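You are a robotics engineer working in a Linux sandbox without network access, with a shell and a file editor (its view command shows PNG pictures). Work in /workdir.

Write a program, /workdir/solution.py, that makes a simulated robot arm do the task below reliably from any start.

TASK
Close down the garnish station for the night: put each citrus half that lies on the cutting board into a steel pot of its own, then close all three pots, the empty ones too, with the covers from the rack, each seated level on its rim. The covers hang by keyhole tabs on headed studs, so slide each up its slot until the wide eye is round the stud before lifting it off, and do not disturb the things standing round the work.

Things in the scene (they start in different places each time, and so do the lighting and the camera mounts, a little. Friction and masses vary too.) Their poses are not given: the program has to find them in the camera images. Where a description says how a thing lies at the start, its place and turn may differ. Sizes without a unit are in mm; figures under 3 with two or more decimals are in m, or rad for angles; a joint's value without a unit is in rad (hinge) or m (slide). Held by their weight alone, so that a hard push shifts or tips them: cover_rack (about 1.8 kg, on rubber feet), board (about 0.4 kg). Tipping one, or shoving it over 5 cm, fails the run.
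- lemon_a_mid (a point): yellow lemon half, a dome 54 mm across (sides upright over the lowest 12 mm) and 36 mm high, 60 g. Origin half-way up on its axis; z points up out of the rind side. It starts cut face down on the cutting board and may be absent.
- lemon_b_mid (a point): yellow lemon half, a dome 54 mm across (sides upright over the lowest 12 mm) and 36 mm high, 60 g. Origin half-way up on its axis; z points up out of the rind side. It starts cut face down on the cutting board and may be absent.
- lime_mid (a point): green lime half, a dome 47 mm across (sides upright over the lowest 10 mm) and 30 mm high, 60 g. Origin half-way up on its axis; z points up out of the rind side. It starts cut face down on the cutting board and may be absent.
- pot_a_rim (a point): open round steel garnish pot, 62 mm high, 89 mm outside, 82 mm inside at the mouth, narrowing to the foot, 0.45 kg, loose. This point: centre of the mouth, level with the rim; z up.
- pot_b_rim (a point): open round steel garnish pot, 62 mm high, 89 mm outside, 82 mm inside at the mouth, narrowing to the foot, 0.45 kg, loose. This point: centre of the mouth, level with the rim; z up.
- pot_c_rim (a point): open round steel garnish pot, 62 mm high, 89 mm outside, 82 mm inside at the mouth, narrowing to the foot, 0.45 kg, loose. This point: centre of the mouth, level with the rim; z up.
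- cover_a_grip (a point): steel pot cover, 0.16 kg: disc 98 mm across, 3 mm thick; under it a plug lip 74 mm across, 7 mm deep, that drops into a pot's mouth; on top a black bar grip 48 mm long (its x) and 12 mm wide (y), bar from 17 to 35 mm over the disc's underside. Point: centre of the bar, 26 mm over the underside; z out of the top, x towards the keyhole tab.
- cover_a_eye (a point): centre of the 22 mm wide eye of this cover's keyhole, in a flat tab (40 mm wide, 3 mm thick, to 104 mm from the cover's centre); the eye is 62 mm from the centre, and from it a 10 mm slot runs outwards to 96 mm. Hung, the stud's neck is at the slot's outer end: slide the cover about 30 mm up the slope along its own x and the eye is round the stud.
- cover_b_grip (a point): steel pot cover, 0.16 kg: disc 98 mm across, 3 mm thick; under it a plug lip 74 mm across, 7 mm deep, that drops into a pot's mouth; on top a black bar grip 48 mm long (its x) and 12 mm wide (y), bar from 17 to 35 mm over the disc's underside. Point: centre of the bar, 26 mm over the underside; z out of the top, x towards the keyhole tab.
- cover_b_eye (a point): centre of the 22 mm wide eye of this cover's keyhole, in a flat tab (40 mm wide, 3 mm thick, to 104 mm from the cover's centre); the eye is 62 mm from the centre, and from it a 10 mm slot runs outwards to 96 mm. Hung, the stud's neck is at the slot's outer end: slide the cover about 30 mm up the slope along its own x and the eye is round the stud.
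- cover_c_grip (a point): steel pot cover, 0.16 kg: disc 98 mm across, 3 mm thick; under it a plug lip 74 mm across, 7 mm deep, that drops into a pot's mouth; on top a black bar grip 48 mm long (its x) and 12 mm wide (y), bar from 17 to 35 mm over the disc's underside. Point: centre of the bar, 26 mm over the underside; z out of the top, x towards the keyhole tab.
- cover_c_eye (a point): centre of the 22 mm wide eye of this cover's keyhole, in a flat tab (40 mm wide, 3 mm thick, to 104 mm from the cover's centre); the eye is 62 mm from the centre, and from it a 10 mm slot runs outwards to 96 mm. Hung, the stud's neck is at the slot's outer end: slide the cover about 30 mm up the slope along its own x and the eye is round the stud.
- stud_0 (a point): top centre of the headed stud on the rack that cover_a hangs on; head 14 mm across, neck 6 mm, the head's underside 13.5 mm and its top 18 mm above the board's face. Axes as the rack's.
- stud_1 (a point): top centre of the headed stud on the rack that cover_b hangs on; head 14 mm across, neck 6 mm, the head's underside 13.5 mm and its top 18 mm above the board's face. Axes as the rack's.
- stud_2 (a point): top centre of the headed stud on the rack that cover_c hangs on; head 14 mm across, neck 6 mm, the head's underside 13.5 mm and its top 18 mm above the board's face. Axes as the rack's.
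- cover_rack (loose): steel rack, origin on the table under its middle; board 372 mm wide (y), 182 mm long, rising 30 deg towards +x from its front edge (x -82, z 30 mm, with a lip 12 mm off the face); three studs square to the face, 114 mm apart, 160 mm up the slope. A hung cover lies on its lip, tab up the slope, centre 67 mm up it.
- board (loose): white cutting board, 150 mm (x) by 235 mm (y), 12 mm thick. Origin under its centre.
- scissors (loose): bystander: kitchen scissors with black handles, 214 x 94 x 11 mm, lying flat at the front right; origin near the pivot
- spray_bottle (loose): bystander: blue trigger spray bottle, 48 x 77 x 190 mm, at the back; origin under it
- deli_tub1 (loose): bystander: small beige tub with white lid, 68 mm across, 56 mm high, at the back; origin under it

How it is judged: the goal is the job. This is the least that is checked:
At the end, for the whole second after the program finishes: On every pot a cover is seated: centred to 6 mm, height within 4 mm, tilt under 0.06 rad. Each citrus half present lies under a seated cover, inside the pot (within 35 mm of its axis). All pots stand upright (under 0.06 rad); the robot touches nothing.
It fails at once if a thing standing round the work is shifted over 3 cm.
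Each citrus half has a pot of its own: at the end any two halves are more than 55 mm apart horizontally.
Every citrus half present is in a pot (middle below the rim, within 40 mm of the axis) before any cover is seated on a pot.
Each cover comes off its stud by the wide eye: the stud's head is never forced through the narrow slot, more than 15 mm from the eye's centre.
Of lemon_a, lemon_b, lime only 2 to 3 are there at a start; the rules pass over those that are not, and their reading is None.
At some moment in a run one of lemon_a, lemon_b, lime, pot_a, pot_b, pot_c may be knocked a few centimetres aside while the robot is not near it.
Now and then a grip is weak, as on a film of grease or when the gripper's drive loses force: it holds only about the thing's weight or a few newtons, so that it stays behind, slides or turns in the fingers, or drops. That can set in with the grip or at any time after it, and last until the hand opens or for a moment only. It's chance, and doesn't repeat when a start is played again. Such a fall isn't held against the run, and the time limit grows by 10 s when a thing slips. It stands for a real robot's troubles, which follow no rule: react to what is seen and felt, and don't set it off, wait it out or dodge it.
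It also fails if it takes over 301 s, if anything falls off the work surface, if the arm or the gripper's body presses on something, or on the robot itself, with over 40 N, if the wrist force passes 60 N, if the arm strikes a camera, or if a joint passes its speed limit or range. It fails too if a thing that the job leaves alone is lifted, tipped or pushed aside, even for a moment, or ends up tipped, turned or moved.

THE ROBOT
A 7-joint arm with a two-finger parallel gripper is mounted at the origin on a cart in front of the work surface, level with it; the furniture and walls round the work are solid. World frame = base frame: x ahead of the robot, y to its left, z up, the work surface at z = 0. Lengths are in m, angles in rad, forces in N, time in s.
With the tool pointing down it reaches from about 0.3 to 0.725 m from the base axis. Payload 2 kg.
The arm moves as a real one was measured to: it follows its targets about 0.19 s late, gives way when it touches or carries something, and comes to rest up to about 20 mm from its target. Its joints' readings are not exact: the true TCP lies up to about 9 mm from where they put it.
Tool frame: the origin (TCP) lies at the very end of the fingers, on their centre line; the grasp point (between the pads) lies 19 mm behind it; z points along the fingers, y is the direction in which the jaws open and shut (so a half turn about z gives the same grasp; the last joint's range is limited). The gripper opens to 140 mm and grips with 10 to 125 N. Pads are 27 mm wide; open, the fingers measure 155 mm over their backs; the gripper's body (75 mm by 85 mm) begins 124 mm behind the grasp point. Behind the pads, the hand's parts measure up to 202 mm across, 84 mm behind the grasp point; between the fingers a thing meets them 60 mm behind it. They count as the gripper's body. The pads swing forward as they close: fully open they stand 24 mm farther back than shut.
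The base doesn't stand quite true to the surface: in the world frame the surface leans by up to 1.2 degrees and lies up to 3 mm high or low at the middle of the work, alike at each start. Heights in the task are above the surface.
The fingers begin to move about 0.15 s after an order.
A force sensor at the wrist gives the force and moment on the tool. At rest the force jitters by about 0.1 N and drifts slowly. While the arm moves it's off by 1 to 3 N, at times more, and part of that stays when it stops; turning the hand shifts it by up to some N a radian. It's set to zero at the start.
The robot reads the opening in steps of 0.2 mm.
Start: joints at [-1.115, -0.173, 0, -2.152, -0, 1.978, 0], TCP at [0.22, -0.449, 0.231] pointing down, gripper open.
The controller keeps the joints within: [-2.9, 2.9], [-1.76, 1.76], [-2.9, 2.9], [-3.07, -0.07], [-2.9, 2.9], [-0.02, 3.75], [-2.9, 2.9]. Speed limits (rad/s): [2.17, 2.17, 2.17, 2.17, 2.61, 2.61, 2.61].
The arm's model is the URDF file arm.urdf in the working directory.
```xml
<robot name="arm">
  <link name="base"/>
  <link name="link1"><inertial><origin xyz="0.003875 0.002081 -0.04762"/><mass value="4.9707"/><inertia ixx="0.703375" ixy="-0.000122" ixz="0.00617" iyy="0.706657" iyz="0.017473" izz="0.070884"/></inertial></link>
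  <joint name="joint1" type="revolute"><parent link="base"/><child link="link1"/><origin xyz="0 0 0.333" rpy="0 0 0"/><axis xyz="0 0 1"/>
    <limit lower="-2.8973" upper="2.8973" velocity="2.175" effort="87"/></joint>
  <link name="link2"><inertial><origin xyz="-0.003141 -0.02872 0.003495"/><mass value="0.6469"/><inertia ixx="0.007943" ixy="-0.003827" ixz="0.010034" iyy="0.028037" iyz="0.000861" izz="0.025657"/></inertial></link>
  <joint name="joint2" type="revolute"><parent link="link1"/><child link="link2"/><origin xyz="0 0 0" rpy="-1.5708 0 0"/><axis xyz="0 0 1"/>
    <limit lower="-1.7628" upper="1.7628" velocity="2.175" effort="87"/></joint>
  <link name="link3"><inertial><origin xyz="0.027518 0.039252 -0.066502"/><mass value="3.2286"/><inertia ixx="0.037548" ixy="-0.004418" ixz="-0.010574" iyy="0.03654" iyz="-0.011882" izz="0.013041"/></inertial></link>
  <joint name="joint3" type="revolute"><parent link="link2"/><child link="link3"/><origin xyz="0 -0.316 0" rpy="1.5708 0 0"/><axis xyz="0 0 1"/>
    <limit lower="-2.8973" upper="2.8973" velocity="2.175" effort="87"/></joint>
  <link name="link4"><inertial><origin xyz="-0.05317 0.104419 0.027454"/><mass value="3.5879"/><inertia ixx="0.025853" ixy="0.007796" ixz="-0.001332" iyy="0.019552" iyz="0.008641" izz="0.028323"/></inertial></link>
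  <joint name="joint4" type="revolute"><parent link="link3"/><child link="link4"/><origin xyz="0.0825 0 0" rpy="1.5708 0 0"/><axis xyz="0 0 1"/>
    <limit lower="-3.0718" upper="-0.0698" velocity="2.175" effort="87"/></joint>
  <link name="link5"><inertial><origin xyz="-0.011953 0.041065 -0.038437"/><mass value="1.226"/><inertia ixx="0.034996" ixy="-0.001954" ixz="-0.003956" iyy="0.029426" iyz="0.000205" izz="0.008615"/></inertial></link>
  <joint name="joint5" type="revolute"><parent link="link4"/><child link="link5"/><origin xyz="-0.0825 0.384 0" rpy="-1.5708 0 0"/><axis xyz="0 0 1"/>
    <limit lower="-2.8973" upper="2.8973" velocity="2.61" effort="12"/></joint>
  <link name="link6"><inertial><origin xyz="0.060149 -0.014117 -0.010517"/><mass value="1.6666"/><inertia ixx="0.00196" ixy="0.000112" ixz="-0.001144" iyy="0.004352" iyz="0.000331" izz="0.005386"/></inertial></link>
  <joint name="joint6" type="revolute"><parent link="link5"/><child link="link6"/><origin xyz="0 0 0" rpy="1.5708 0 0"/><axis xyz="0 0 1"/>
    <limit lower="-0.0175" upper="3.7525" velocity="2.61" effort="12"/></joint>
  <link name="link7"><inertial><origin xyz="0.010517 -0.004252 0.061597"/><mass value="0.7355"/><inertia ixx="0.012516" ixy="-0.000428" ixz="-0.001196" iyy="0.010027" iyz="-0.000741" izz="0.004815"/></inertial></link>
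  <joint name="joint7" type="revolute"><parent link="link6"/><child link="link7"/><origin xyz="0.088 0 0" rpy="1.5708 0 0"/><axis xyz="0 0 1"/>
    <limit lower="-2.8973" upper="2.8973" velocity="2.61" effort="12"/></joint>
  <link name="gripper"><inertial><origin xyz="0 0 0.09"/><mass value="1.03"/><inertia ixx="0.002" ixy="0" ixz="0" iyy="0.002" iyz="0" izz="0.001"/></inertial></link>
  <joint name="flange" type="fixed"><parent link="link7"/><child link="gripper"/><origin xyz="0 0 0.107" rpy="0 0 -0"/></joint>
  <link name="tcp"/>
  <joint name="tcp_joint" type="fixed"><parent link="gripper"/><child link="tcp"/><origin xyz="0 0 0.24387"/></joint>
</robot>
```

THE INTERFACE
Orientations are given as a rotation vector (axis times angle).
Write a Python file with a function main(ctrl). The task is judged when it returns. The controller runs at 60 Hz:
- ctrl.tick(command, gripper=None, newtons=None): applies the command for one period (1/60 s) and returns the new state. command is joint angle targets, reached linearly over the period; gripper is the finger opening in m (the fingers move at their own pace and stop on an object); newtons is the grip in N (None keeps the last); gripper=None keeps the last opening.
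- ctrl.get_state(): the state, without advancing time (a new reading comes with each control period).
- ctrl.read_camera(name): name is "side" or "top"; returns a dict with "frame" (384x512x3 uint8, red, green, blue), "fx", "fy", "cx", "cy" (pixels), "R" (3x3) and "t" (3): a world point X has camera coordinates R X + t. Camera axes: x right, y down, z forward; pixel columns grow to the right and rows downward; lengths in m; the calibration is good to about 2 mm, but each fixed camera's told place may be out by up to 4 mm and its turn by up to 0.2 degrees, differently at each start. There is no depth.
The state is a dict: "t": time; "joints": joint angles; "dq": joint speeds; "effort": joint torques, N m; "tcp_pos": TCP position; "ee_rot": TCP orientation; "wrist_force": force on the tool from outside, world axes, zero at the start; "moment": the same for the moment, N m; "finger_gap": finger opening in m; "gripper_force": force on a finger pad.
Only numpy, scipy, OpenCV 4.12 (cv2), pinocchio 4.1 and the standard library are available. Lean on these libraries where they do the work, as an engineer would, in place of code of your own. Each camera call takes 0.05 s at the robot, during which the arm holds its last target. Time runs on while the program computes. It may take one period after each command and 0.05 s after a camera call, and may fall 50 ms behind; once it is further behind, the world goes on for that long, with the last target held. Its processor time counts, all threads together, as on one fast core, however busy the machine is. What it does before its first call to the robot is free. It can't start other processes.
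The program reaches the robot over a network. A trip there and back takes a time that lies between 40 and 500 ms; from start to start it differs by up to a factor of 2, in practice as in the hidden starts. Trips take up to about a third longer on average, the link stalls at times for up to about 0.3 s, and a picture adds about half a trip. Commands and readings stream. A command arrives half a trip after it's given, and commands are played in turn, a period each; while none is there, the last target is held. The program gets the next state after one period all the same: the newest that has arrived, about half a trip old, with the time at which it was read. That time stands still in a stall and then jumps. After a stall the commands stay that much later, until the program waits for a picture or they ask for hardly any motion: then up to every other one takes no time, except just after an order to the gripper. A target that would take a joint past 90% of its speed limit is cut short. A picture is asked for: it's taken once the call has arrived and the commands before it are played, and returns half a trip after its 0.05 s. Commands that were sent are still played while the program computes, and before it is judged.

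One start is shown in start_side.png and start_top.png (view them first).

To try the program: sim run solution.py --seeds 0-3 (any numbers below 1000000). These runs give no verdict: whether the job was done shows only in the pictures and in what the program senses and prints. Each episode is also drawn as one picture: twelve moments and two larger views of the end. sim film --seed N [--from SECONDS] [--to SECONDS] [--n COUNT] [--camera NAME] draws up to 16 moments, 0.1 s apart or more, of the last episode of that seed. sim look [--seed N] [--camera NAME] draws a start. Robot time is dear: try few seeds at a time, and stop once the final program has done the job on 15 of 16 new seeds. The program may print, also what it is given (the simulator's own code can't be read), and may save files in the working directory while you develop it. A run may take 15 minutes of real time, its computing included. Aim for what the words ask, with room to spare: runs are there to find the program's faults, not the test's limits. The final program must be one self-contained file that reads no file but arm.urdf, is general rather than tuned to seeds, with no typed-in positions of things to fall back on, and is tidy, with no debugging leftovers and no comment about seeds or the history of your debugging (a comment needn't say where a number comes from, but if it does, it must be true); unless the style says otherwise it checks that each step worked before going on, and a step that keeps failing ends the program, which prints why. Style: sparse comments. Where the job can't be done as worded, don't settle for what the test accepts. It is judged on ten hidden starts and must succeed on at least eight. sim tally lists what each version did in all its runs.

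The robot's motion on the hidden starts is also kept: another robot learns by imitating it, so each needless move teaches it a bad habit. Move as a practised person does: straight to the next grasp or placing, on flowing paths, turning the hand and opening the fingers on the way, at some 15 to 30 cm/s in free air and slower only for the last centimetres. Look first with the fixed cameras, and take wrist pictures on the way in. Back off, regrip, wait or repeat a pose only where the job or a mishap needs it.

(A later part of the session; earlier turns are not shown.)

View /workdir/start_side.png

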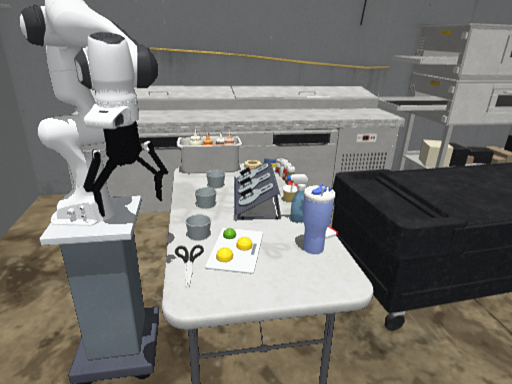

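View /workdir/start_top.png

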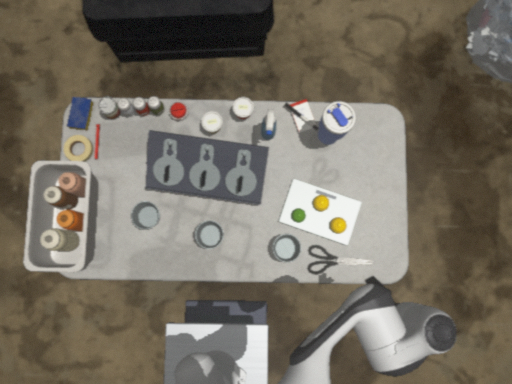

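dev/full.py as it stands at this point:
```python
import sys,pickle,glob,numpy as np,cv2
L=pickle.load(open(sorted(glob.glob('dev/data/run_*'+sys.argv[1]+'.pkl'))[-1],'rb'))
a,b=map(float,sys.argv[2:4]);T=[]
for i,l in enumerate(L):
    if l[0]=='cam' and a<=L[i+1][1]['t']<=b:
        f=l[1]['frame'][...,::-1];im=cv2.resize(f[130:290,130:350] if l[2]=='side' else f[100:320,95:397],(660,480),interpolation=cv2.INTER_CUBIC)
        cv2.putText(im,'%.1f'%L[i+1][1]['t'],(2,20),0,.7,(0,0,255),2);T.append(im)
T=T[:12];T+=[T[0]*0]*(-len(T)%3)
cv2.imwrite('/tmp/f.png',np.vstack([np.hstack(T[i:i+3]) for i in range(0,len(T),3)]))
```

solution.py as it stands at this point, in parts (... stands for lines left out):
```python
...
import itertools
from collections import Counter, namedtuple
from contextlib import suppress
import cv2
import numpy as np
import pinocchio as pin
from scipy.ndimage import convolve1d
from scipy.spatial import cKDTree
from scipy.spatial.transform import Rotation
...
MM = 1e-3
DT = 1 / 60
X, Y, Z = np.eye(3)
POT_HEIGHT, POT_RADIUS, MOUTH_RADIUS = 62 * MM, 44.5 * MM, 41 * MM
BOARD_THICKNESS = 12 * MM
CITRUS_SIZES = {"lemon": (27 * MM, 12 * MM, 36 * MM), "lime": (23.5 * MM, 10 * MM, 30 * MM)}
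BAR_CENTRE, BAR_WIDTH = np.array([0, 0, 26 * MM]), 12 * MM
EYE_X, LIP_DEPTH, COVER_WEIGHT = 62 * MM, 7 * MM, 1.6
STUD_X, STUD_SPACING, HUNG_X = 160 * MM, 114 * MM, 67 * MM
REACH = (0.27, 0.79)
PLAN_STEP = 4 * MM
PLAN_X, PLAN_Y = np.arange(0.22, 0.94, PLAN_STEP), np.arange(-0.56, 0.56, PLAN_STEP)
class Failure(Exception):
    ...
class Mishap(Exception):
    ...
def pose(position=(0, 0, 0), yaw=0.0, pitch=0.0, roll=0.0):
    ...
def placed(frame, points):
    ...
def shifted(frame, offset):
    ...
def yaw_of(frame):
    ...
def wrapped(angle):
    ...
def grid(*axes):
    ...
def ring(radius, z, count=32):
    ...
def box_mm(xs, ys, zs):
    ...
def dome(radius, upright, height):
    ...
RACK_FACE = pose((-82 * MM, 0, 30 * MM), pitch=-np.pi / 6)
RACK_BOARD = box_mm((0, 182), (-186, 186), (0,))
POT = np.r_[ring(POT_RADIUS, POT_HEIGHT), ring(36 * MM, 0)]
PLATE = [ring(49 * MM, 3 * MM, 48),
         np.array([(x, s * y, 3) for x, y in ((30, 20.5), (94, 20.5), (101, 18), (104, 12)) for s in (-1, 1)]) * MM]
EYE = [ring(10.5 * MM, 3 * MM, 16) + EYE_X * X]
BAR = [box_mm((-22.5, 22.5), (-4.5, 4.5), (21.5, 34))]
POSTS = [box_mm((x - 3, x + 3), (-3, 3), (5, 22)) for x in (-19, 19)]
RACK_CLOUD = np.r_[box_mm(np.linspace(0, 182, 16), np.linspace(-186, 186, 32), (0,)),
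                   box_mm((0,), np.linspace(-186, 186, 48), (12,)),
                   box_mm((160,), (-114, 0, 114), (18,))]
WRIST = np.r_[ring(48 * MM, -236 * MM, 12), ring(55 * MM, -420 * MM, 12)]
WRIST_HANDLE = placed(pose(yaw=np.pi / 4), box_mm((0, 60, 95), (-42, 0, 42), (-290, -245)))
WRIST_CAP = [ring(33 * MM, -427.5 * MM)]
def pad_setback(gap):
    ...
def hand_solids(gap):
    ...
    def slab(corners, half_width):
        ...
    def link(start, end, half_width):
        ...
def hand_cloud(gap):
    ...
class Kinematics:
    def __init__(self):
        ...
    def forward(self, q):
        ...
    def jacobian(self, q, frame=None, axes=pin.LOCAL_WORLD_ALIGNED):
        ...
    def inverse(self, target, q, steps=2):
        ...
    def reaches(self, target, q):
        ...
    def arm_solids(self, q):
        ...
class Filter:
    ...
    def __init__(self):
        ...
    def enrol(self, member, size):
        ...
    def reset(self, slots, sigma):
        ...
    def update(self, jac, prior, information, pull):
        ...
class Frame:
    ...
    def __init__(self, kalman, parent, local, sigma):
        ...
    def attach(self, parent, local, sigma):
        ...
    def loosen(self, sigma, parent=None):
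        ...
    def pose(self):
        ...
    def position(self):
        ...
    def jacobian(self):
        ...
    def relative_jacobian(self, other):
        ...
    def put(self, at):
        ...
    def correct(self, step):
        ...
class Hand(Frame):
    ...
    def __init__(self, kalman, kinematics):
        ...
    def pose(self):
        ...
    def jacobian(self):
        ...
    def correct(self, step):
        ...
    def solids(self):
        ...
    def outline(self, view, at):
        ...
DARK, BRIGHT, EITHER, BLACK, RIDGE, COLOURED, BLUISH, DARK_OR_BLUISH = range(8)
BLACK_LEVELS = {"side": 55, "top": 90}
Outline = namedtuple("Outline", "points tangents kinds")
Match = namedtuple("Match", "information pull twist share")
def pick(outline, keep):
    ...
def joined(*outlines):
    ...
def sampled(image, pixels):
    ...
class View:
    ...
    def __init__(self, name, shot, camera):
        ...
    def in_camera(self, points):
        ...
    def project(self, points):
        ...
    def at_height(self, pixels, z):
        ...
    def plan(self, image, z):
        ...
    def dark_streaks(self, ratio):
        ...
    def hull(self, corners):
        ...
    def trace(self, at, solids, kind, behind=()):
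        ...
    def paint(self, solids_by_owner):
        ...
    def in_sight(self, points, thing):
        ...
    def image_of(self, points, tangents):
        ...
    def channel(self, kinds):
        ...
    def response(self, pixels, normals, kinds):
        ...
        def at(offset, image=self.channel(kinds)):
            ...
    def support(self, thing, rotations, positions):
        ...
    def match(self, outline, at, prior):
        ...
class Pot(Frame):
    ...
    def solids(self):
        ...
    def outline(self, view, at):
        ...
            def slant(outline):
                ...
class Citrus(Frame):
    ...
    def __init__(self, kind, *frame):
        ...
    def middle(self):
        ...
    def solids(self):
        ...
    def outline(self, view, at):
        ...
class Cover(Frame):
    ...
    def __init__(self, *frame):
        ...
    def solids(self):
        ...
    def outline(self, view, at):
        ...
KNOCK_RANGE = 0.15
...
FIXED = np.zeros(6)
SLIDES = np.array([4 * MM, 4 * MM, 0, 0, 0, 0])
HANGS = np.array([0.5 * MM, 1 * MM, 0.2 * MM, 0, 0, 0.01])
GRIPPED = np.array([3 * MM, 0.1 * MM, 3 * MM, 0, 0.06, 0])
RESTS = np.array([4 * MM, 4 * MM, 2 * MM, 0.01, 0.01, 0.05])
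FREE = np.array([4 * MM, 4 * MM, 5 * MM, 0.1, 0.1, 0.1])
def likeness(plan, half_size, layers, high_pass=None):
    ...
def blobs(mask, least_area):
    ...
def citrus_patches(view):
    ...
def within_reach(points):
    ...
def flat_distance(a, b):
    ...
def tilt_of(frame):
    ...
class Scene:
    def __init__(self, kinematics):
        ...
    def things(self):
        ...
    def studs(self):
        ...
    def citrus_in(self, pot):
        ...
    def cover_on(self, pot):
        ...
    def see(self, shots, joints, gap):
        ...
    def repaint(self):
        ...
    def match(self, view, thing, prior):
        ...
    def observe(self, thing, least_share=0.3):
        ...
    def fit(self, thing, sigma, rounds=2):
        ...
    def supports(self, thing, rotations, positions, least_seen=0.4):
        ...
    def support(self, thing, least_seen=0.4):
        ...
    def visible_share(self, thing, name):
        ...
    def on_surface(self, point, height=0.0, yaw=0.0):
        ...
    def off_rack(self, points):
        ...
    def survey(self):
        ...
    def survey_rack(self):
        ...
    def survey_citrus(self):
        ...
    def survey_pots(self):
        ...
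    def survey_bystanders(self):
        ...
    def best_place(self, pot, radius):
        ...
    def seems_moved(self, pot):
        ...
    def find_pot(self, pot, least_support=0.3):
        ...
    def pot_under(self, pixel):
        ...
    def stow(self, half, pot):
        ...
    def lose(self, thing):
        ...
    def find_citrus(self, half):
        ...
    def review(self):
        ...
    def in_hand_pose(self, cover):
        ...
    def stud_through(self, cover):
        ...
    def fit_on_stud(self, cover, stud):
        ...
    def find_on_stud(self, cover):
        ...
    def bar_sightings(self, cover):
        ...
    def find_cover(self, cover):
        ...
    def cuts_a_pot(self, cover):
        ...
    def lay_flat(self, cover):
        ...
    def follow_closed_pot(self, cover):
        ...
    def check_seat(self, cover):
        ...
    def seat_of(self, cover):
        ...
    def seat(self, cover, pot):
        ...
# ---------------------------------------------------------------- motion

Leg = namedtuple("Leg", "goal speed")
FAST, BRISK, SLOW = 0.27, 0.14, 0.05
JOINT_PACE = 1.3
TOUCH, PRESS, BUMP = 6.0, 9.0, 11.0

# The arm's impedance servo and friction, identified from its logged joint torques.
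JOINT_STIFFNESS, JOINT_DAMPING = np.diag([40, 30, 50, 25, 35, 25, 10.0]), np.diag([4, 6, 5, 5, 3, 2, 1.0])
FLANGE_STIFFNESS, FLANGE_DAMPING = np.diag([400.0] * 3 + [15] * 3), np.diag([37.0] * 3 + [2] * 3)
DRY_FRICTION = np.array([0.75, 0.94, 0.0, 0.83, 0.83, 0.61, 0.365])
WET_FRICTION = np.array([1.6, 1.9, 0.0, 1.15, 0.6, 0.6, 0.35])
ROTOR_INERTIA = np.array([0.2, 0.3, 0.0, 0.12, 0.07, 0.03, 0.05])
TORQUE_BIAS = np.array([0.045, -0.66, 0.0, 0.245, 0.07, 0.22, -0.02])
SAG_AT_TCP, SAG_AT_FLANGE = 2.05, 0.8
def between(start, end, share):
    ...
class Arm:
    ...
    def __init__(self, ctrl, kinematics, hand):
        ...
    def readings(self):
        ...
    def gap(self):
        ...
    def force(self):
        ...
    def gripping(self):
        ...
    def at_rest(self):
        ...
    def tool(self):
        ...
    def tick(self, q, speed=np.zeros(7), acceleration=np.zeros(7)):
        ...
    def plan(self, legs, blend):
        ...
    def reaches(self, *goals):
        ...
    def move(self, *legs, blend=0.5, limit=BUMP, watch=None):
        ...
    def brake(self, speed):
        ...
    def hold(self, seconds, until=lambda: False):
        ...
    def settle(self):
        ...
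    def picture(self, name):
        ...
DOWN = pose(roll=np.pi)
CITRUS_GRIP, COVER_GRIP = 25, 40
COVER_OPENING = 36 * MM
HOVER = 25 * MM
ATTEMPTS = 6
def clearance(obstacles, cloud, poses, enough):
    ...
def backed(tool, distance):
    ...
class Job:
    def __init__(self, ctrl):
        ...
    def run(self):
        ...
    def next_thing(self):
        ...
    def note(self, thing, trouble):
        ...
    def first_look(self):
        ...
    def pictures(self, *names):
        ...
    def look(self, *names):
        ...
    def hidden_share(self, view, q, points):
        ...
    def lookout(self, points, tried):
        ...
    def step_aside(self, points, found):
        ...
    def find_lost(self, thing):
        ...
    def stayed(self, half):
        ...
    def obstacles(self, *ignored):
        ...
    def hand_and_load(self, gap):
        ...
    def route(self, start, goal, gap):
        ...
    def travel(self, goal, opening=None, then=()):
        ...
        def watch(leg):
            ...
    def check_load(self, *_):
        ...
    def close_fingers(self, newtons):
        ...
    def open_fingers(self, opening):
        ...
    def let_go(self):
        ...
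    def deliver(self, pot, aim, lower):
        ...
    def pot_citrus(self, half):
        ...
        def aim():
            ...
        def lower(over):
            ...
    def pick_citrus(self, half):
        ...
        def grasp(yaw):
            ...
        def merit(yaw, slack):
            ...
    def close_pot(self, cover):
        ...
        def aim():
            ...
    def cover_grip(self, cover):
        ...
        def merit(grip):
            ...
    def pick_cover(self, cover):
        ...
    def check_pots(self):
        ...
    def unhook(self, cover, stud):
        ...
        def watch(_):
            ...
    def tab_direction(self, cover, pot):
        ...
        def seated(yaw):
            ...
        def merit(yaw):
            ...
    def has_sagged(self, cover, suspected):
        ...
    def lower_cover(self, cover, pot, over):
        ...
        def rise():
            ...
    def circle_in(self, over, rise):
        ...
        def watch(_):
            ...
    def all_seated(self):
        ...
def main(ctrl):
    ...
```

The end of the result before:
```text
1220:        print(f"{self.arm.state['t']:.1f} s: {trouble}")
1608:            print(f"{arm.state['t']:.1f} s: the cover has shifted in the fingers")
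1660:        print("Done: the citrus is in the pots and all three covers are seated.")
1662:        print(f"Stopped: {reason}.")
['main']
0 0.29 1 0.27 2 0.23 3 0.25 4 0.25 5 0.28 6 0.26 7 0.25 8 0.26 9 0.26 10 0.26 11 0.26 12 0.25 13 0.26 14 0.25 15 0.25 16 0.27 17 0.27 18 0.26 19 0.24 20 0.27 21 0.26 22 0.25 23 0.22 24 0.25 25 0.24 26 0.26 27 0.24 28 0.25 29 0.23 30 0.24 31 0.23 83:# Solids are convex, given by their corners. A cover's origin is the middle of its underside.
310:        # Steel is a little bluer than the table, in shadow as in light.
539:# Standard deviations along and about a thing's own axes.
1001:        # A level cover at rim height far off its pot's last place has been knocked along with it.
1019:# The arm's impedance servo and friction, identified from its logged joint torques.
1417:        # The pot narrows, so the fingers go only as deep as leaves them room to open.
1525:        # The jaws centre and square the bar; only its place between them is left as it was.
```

```bash
cd /workdir && sed -i "s/^# The arm's impedance servo and friction, identified from its logged joint torques./# Model of the arm's impedance servo and friction./" solution.py && sim run solution.py --seeds 200-203 2>&1 | cut -c1-170
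```

```text
seed 200: ran (39.38 s, 0.42 s of it while the program computed)
  peaks (forces smoothed over 0.04 s; joint_speed as a share of its limit): {'wrist_N': 7.72, 'joint_speed': 0.57}
  printed:
    Done: the citrus is in the pots and all three covers are seated.
seed 201: ran (53.78 s, 0.54 s of it while the program computed)
  peaks (forces smoothed over 0.04 s; joint_speed as a share of its limit): {'wrist_N': 7.61, 'joint_speed': 0.46}
  printed:
    42.4 s: the grip on the cover went slack
    44.7 s: the grip on the cover went slack
    Done: the citrus is in the pots and all three covers are seated.
seed 202: ran (49.41 s, 0.42 s of it while the program computed)
  peaks (forces smoothed over 0.04 s; joint_speed as a share of its limit): {'wrist_N': 7.99, 'joint_speed': 0.42}
  printed:
    Done: the citrus is in the pots and all three covers are seated.
seed 203: ran (51.67 s, 0.78 s of it while the program computed)
  peaks (forces smoothed over 0.04 s; joint_speed as a share of its limit): {'wrist_N': 7.56, 'joint_speed': 0.5}
  printed:
    22.6 s: the pot has moved
    Done: the citrus is in the pots and all three covers are seated.
seed 200 drawn, picture: /workdir/pics/film_59_200.png
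seed 201 drawn, picture: /workdir/pics/film_59_201.png
seed 202 drawn, picture: /workdir/pics/film_59_202.png
seed 203 drawn, picture: /workdir/pics/film_59_203.png
4 run
```

```bash
cd /workdir && cat > dev/ends.py <<'E'
import sys,glob,cv2,numpy as np
R=[]
for f in sys.argv[1:]:
    i=cv2.imread(f);a=cv2.resize(i[795:1035,60:500],None,fx=2,fy=2,interpolation=cv2.INTER_CUBIC);b=cv2.resize(i[850:1030,780:1020],(640,480),interpolation=cv2.INTER_CUBIC)
    r=np.hstack([a,b]);cv2.putText(r,f[-7:-4],(5,25),0,.9,(0,0,255),2);R.append(r)
cv2.imwrite('/tmp/f.png',np.vstack(R))
E
python dev/ends.py pics/film_59_20?.png; sim film --seed 201 --from 41 --to 48.5 --n 16 --camera side
```

View /tmp/f.png

View /workdir/pics/film_59_203.png

```text
picture: /workdir/pics/part_0_201.png
```

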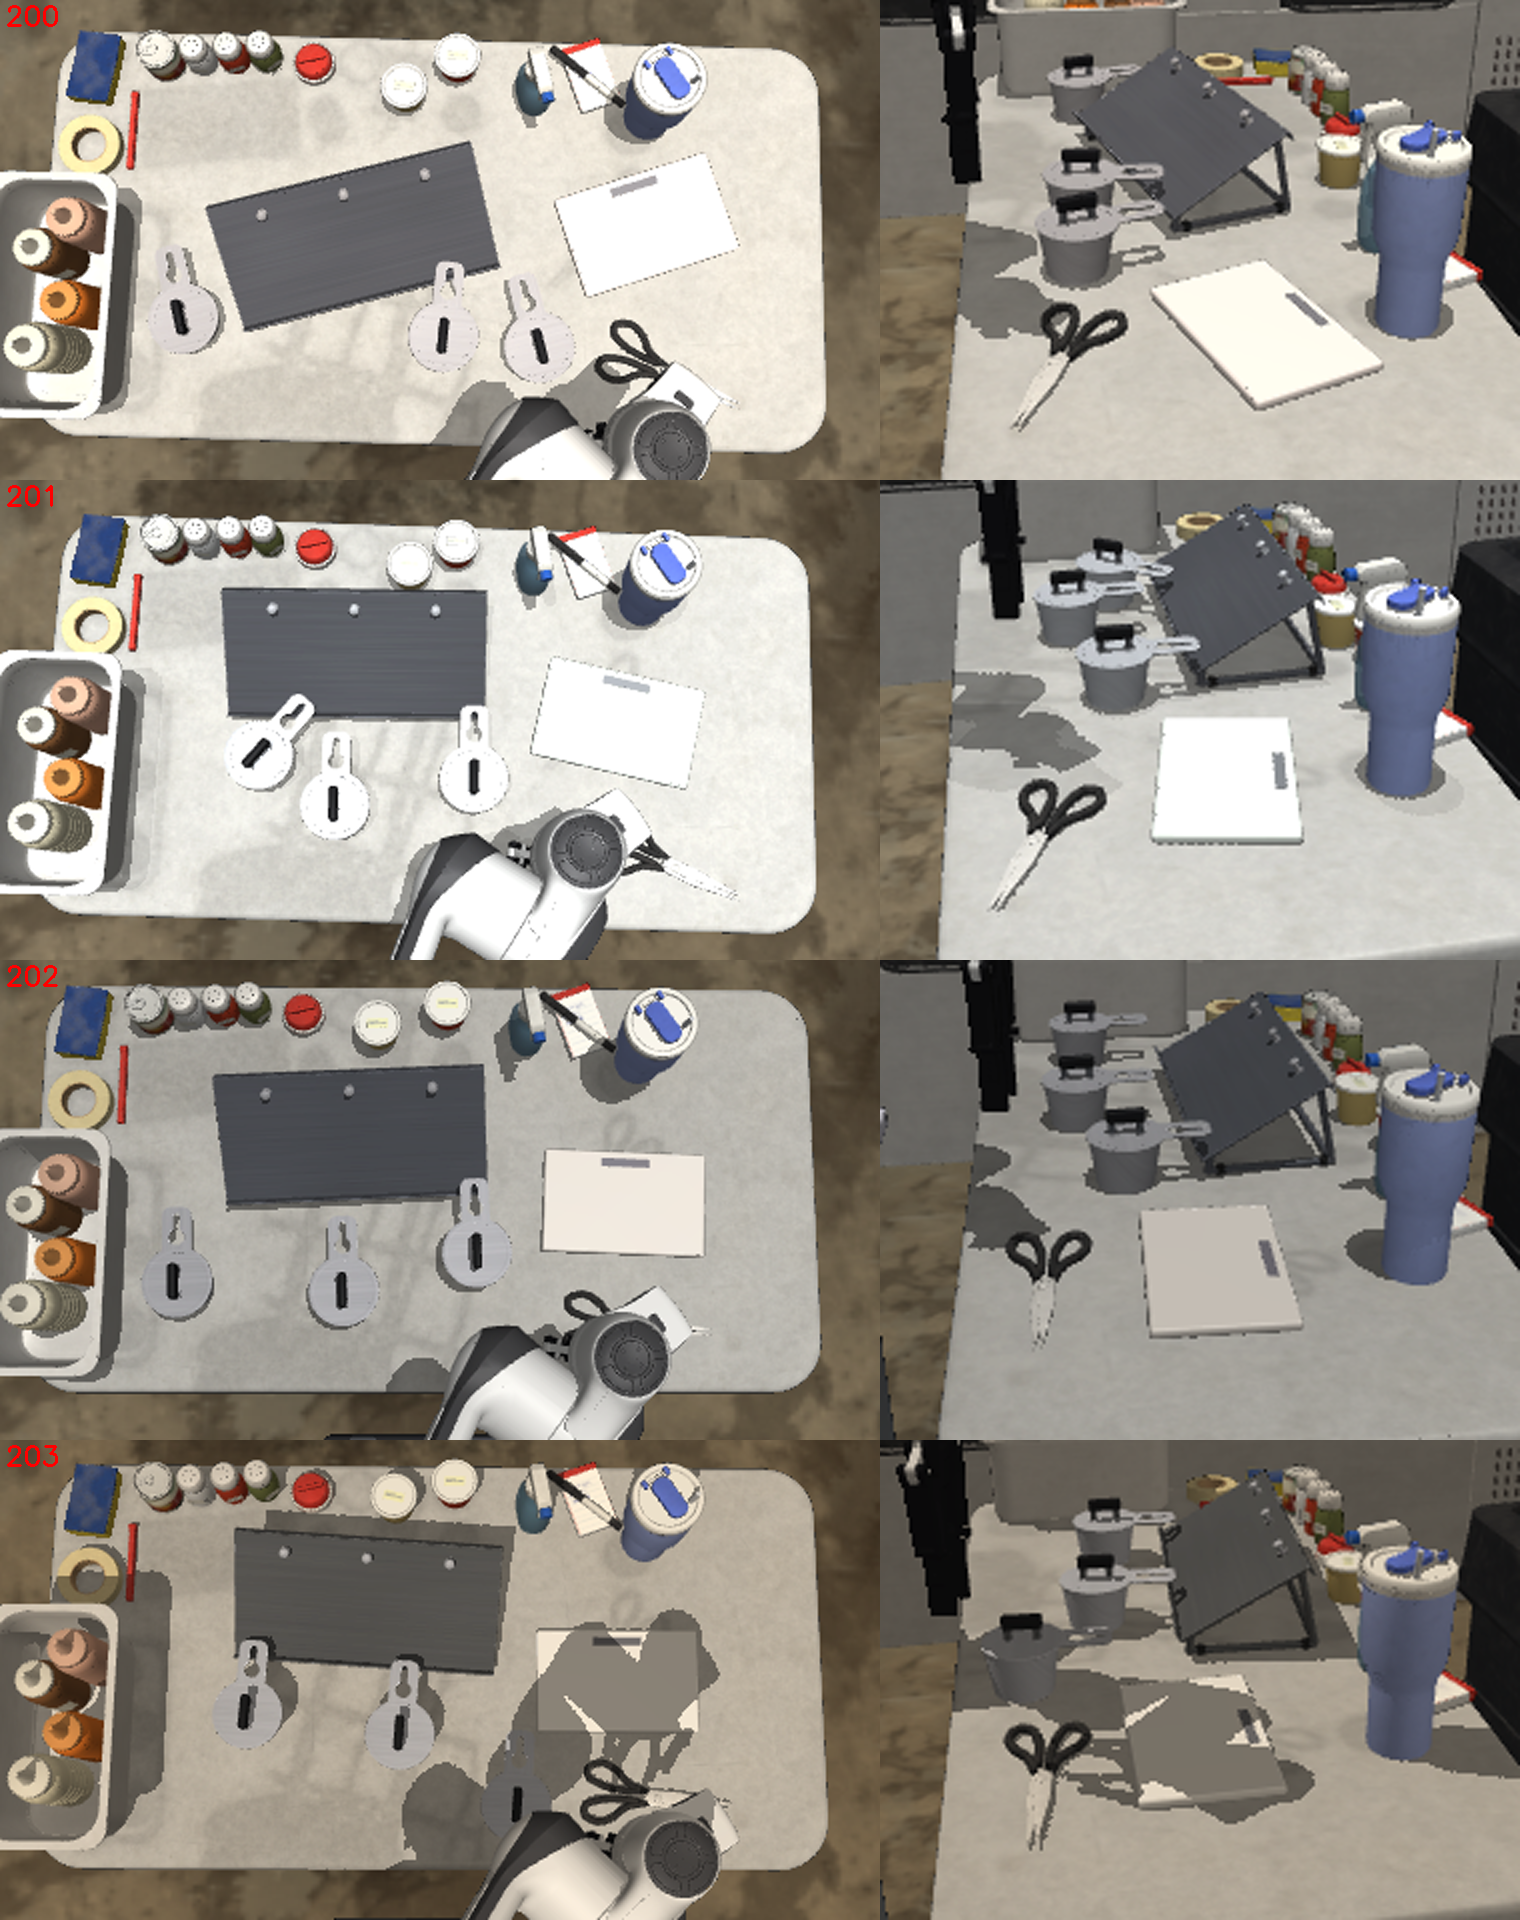

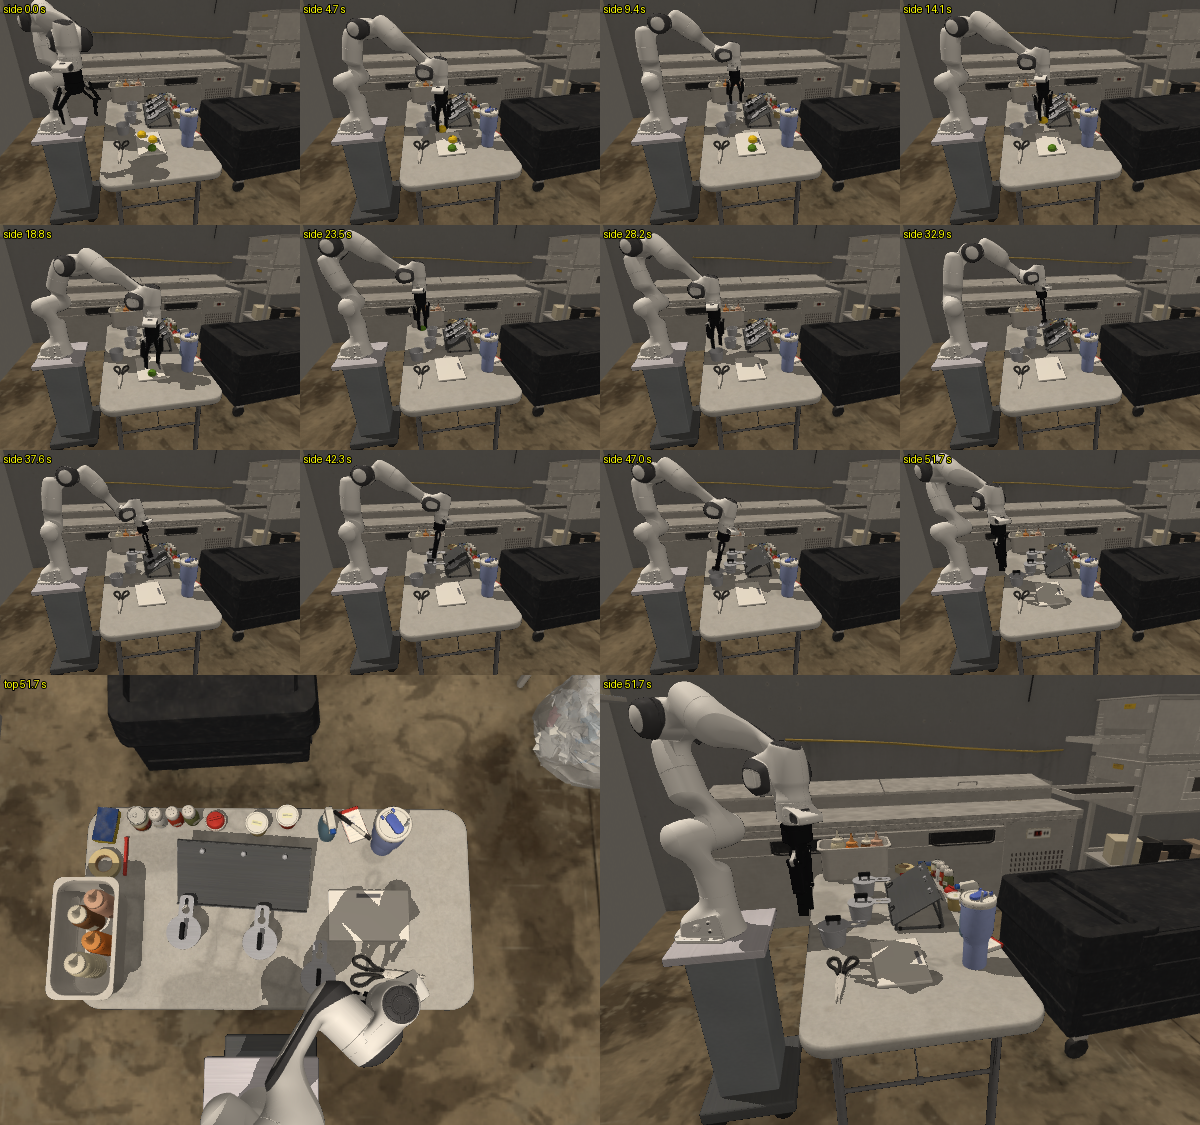

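View /workdir/pics/part_0_201.png

```bash
cd /workdir && sim run solution.py --seeds 204-207 2>&1 | cut -c1-170; python dev/ends.py pics/film_*_20[4-7].png
```

View /tmp/f.png

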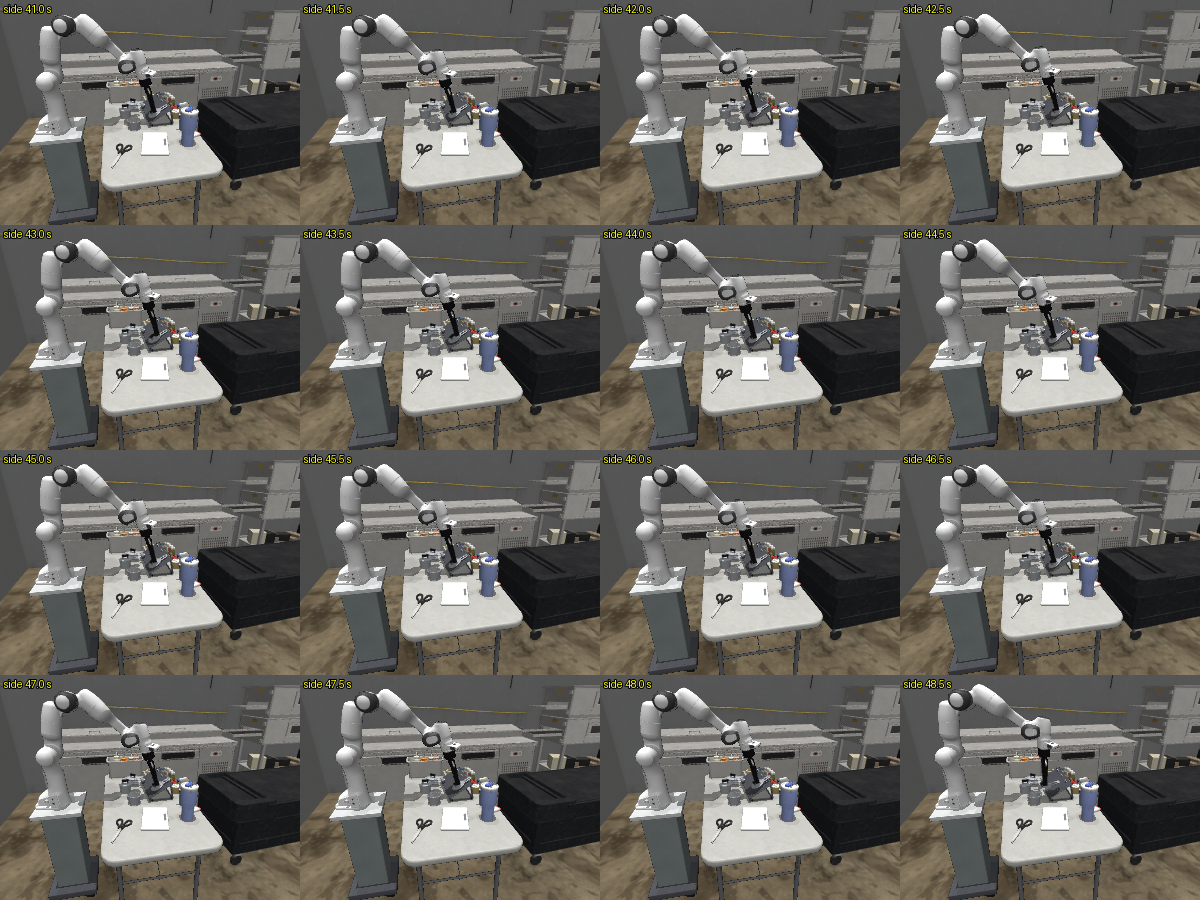

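```text
seed 204: ran (45.63 s, 0.52 s of it while the program computed)
  peaks (forces smoothed over 0.04 s; joint_speed as a share of its limit): {'wrist_N': 7.84, 'joint_speed': 0.48}
  printed:
    13.9 s: the thing slipped out of the fingers
    Done: the citrus is in the pots and all three covers are seated.
seed 205: ran (50.23 s, 0.57 s of it while the program computed)
  peaks (forces smoothed over 0.04 s; joint_speed as a share of its limit): {'wrist_N': 7.79, 'joint_speed': 0.5}
  printed:
    34.4 s: the grip on the cover went slack
    Done: the citrus is in the pots and all three covers are seated.
seed 206: ran (54.65 s, 0.45 s of it while the program computed)
  peaks (forces smoothed over 0.04 s; joint_speed as a share of its limit): {'wrist_N': 7.43, 'joint_speed': 0.53}
  printed:
    15.7 s: the thing slipped out of the fingers
    Done: the citrus is in the pots and all three covers are seated.
seed 207: ran (40.53 s, 0.37 s of it while the program computed)
  peaks (forces smoothed over 0.04 s; joint_speed as a share of its limit): {'wrist_N': 7.64, 'joint_speed': 0.44}
  printed:
    Done: the citrus is in the pots and all three covers are seated.
seed 204 drawn, picture: /workdir/pics/film_63_204.png
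seed 205 drawn, picture: /workdir/pics/film_63_205.png
seed 206 drawn, picture: /workdir/pics/film_63_206.png
seed 207 drawn, picture: /workdir/pics/film_63_207.png
4 run
```

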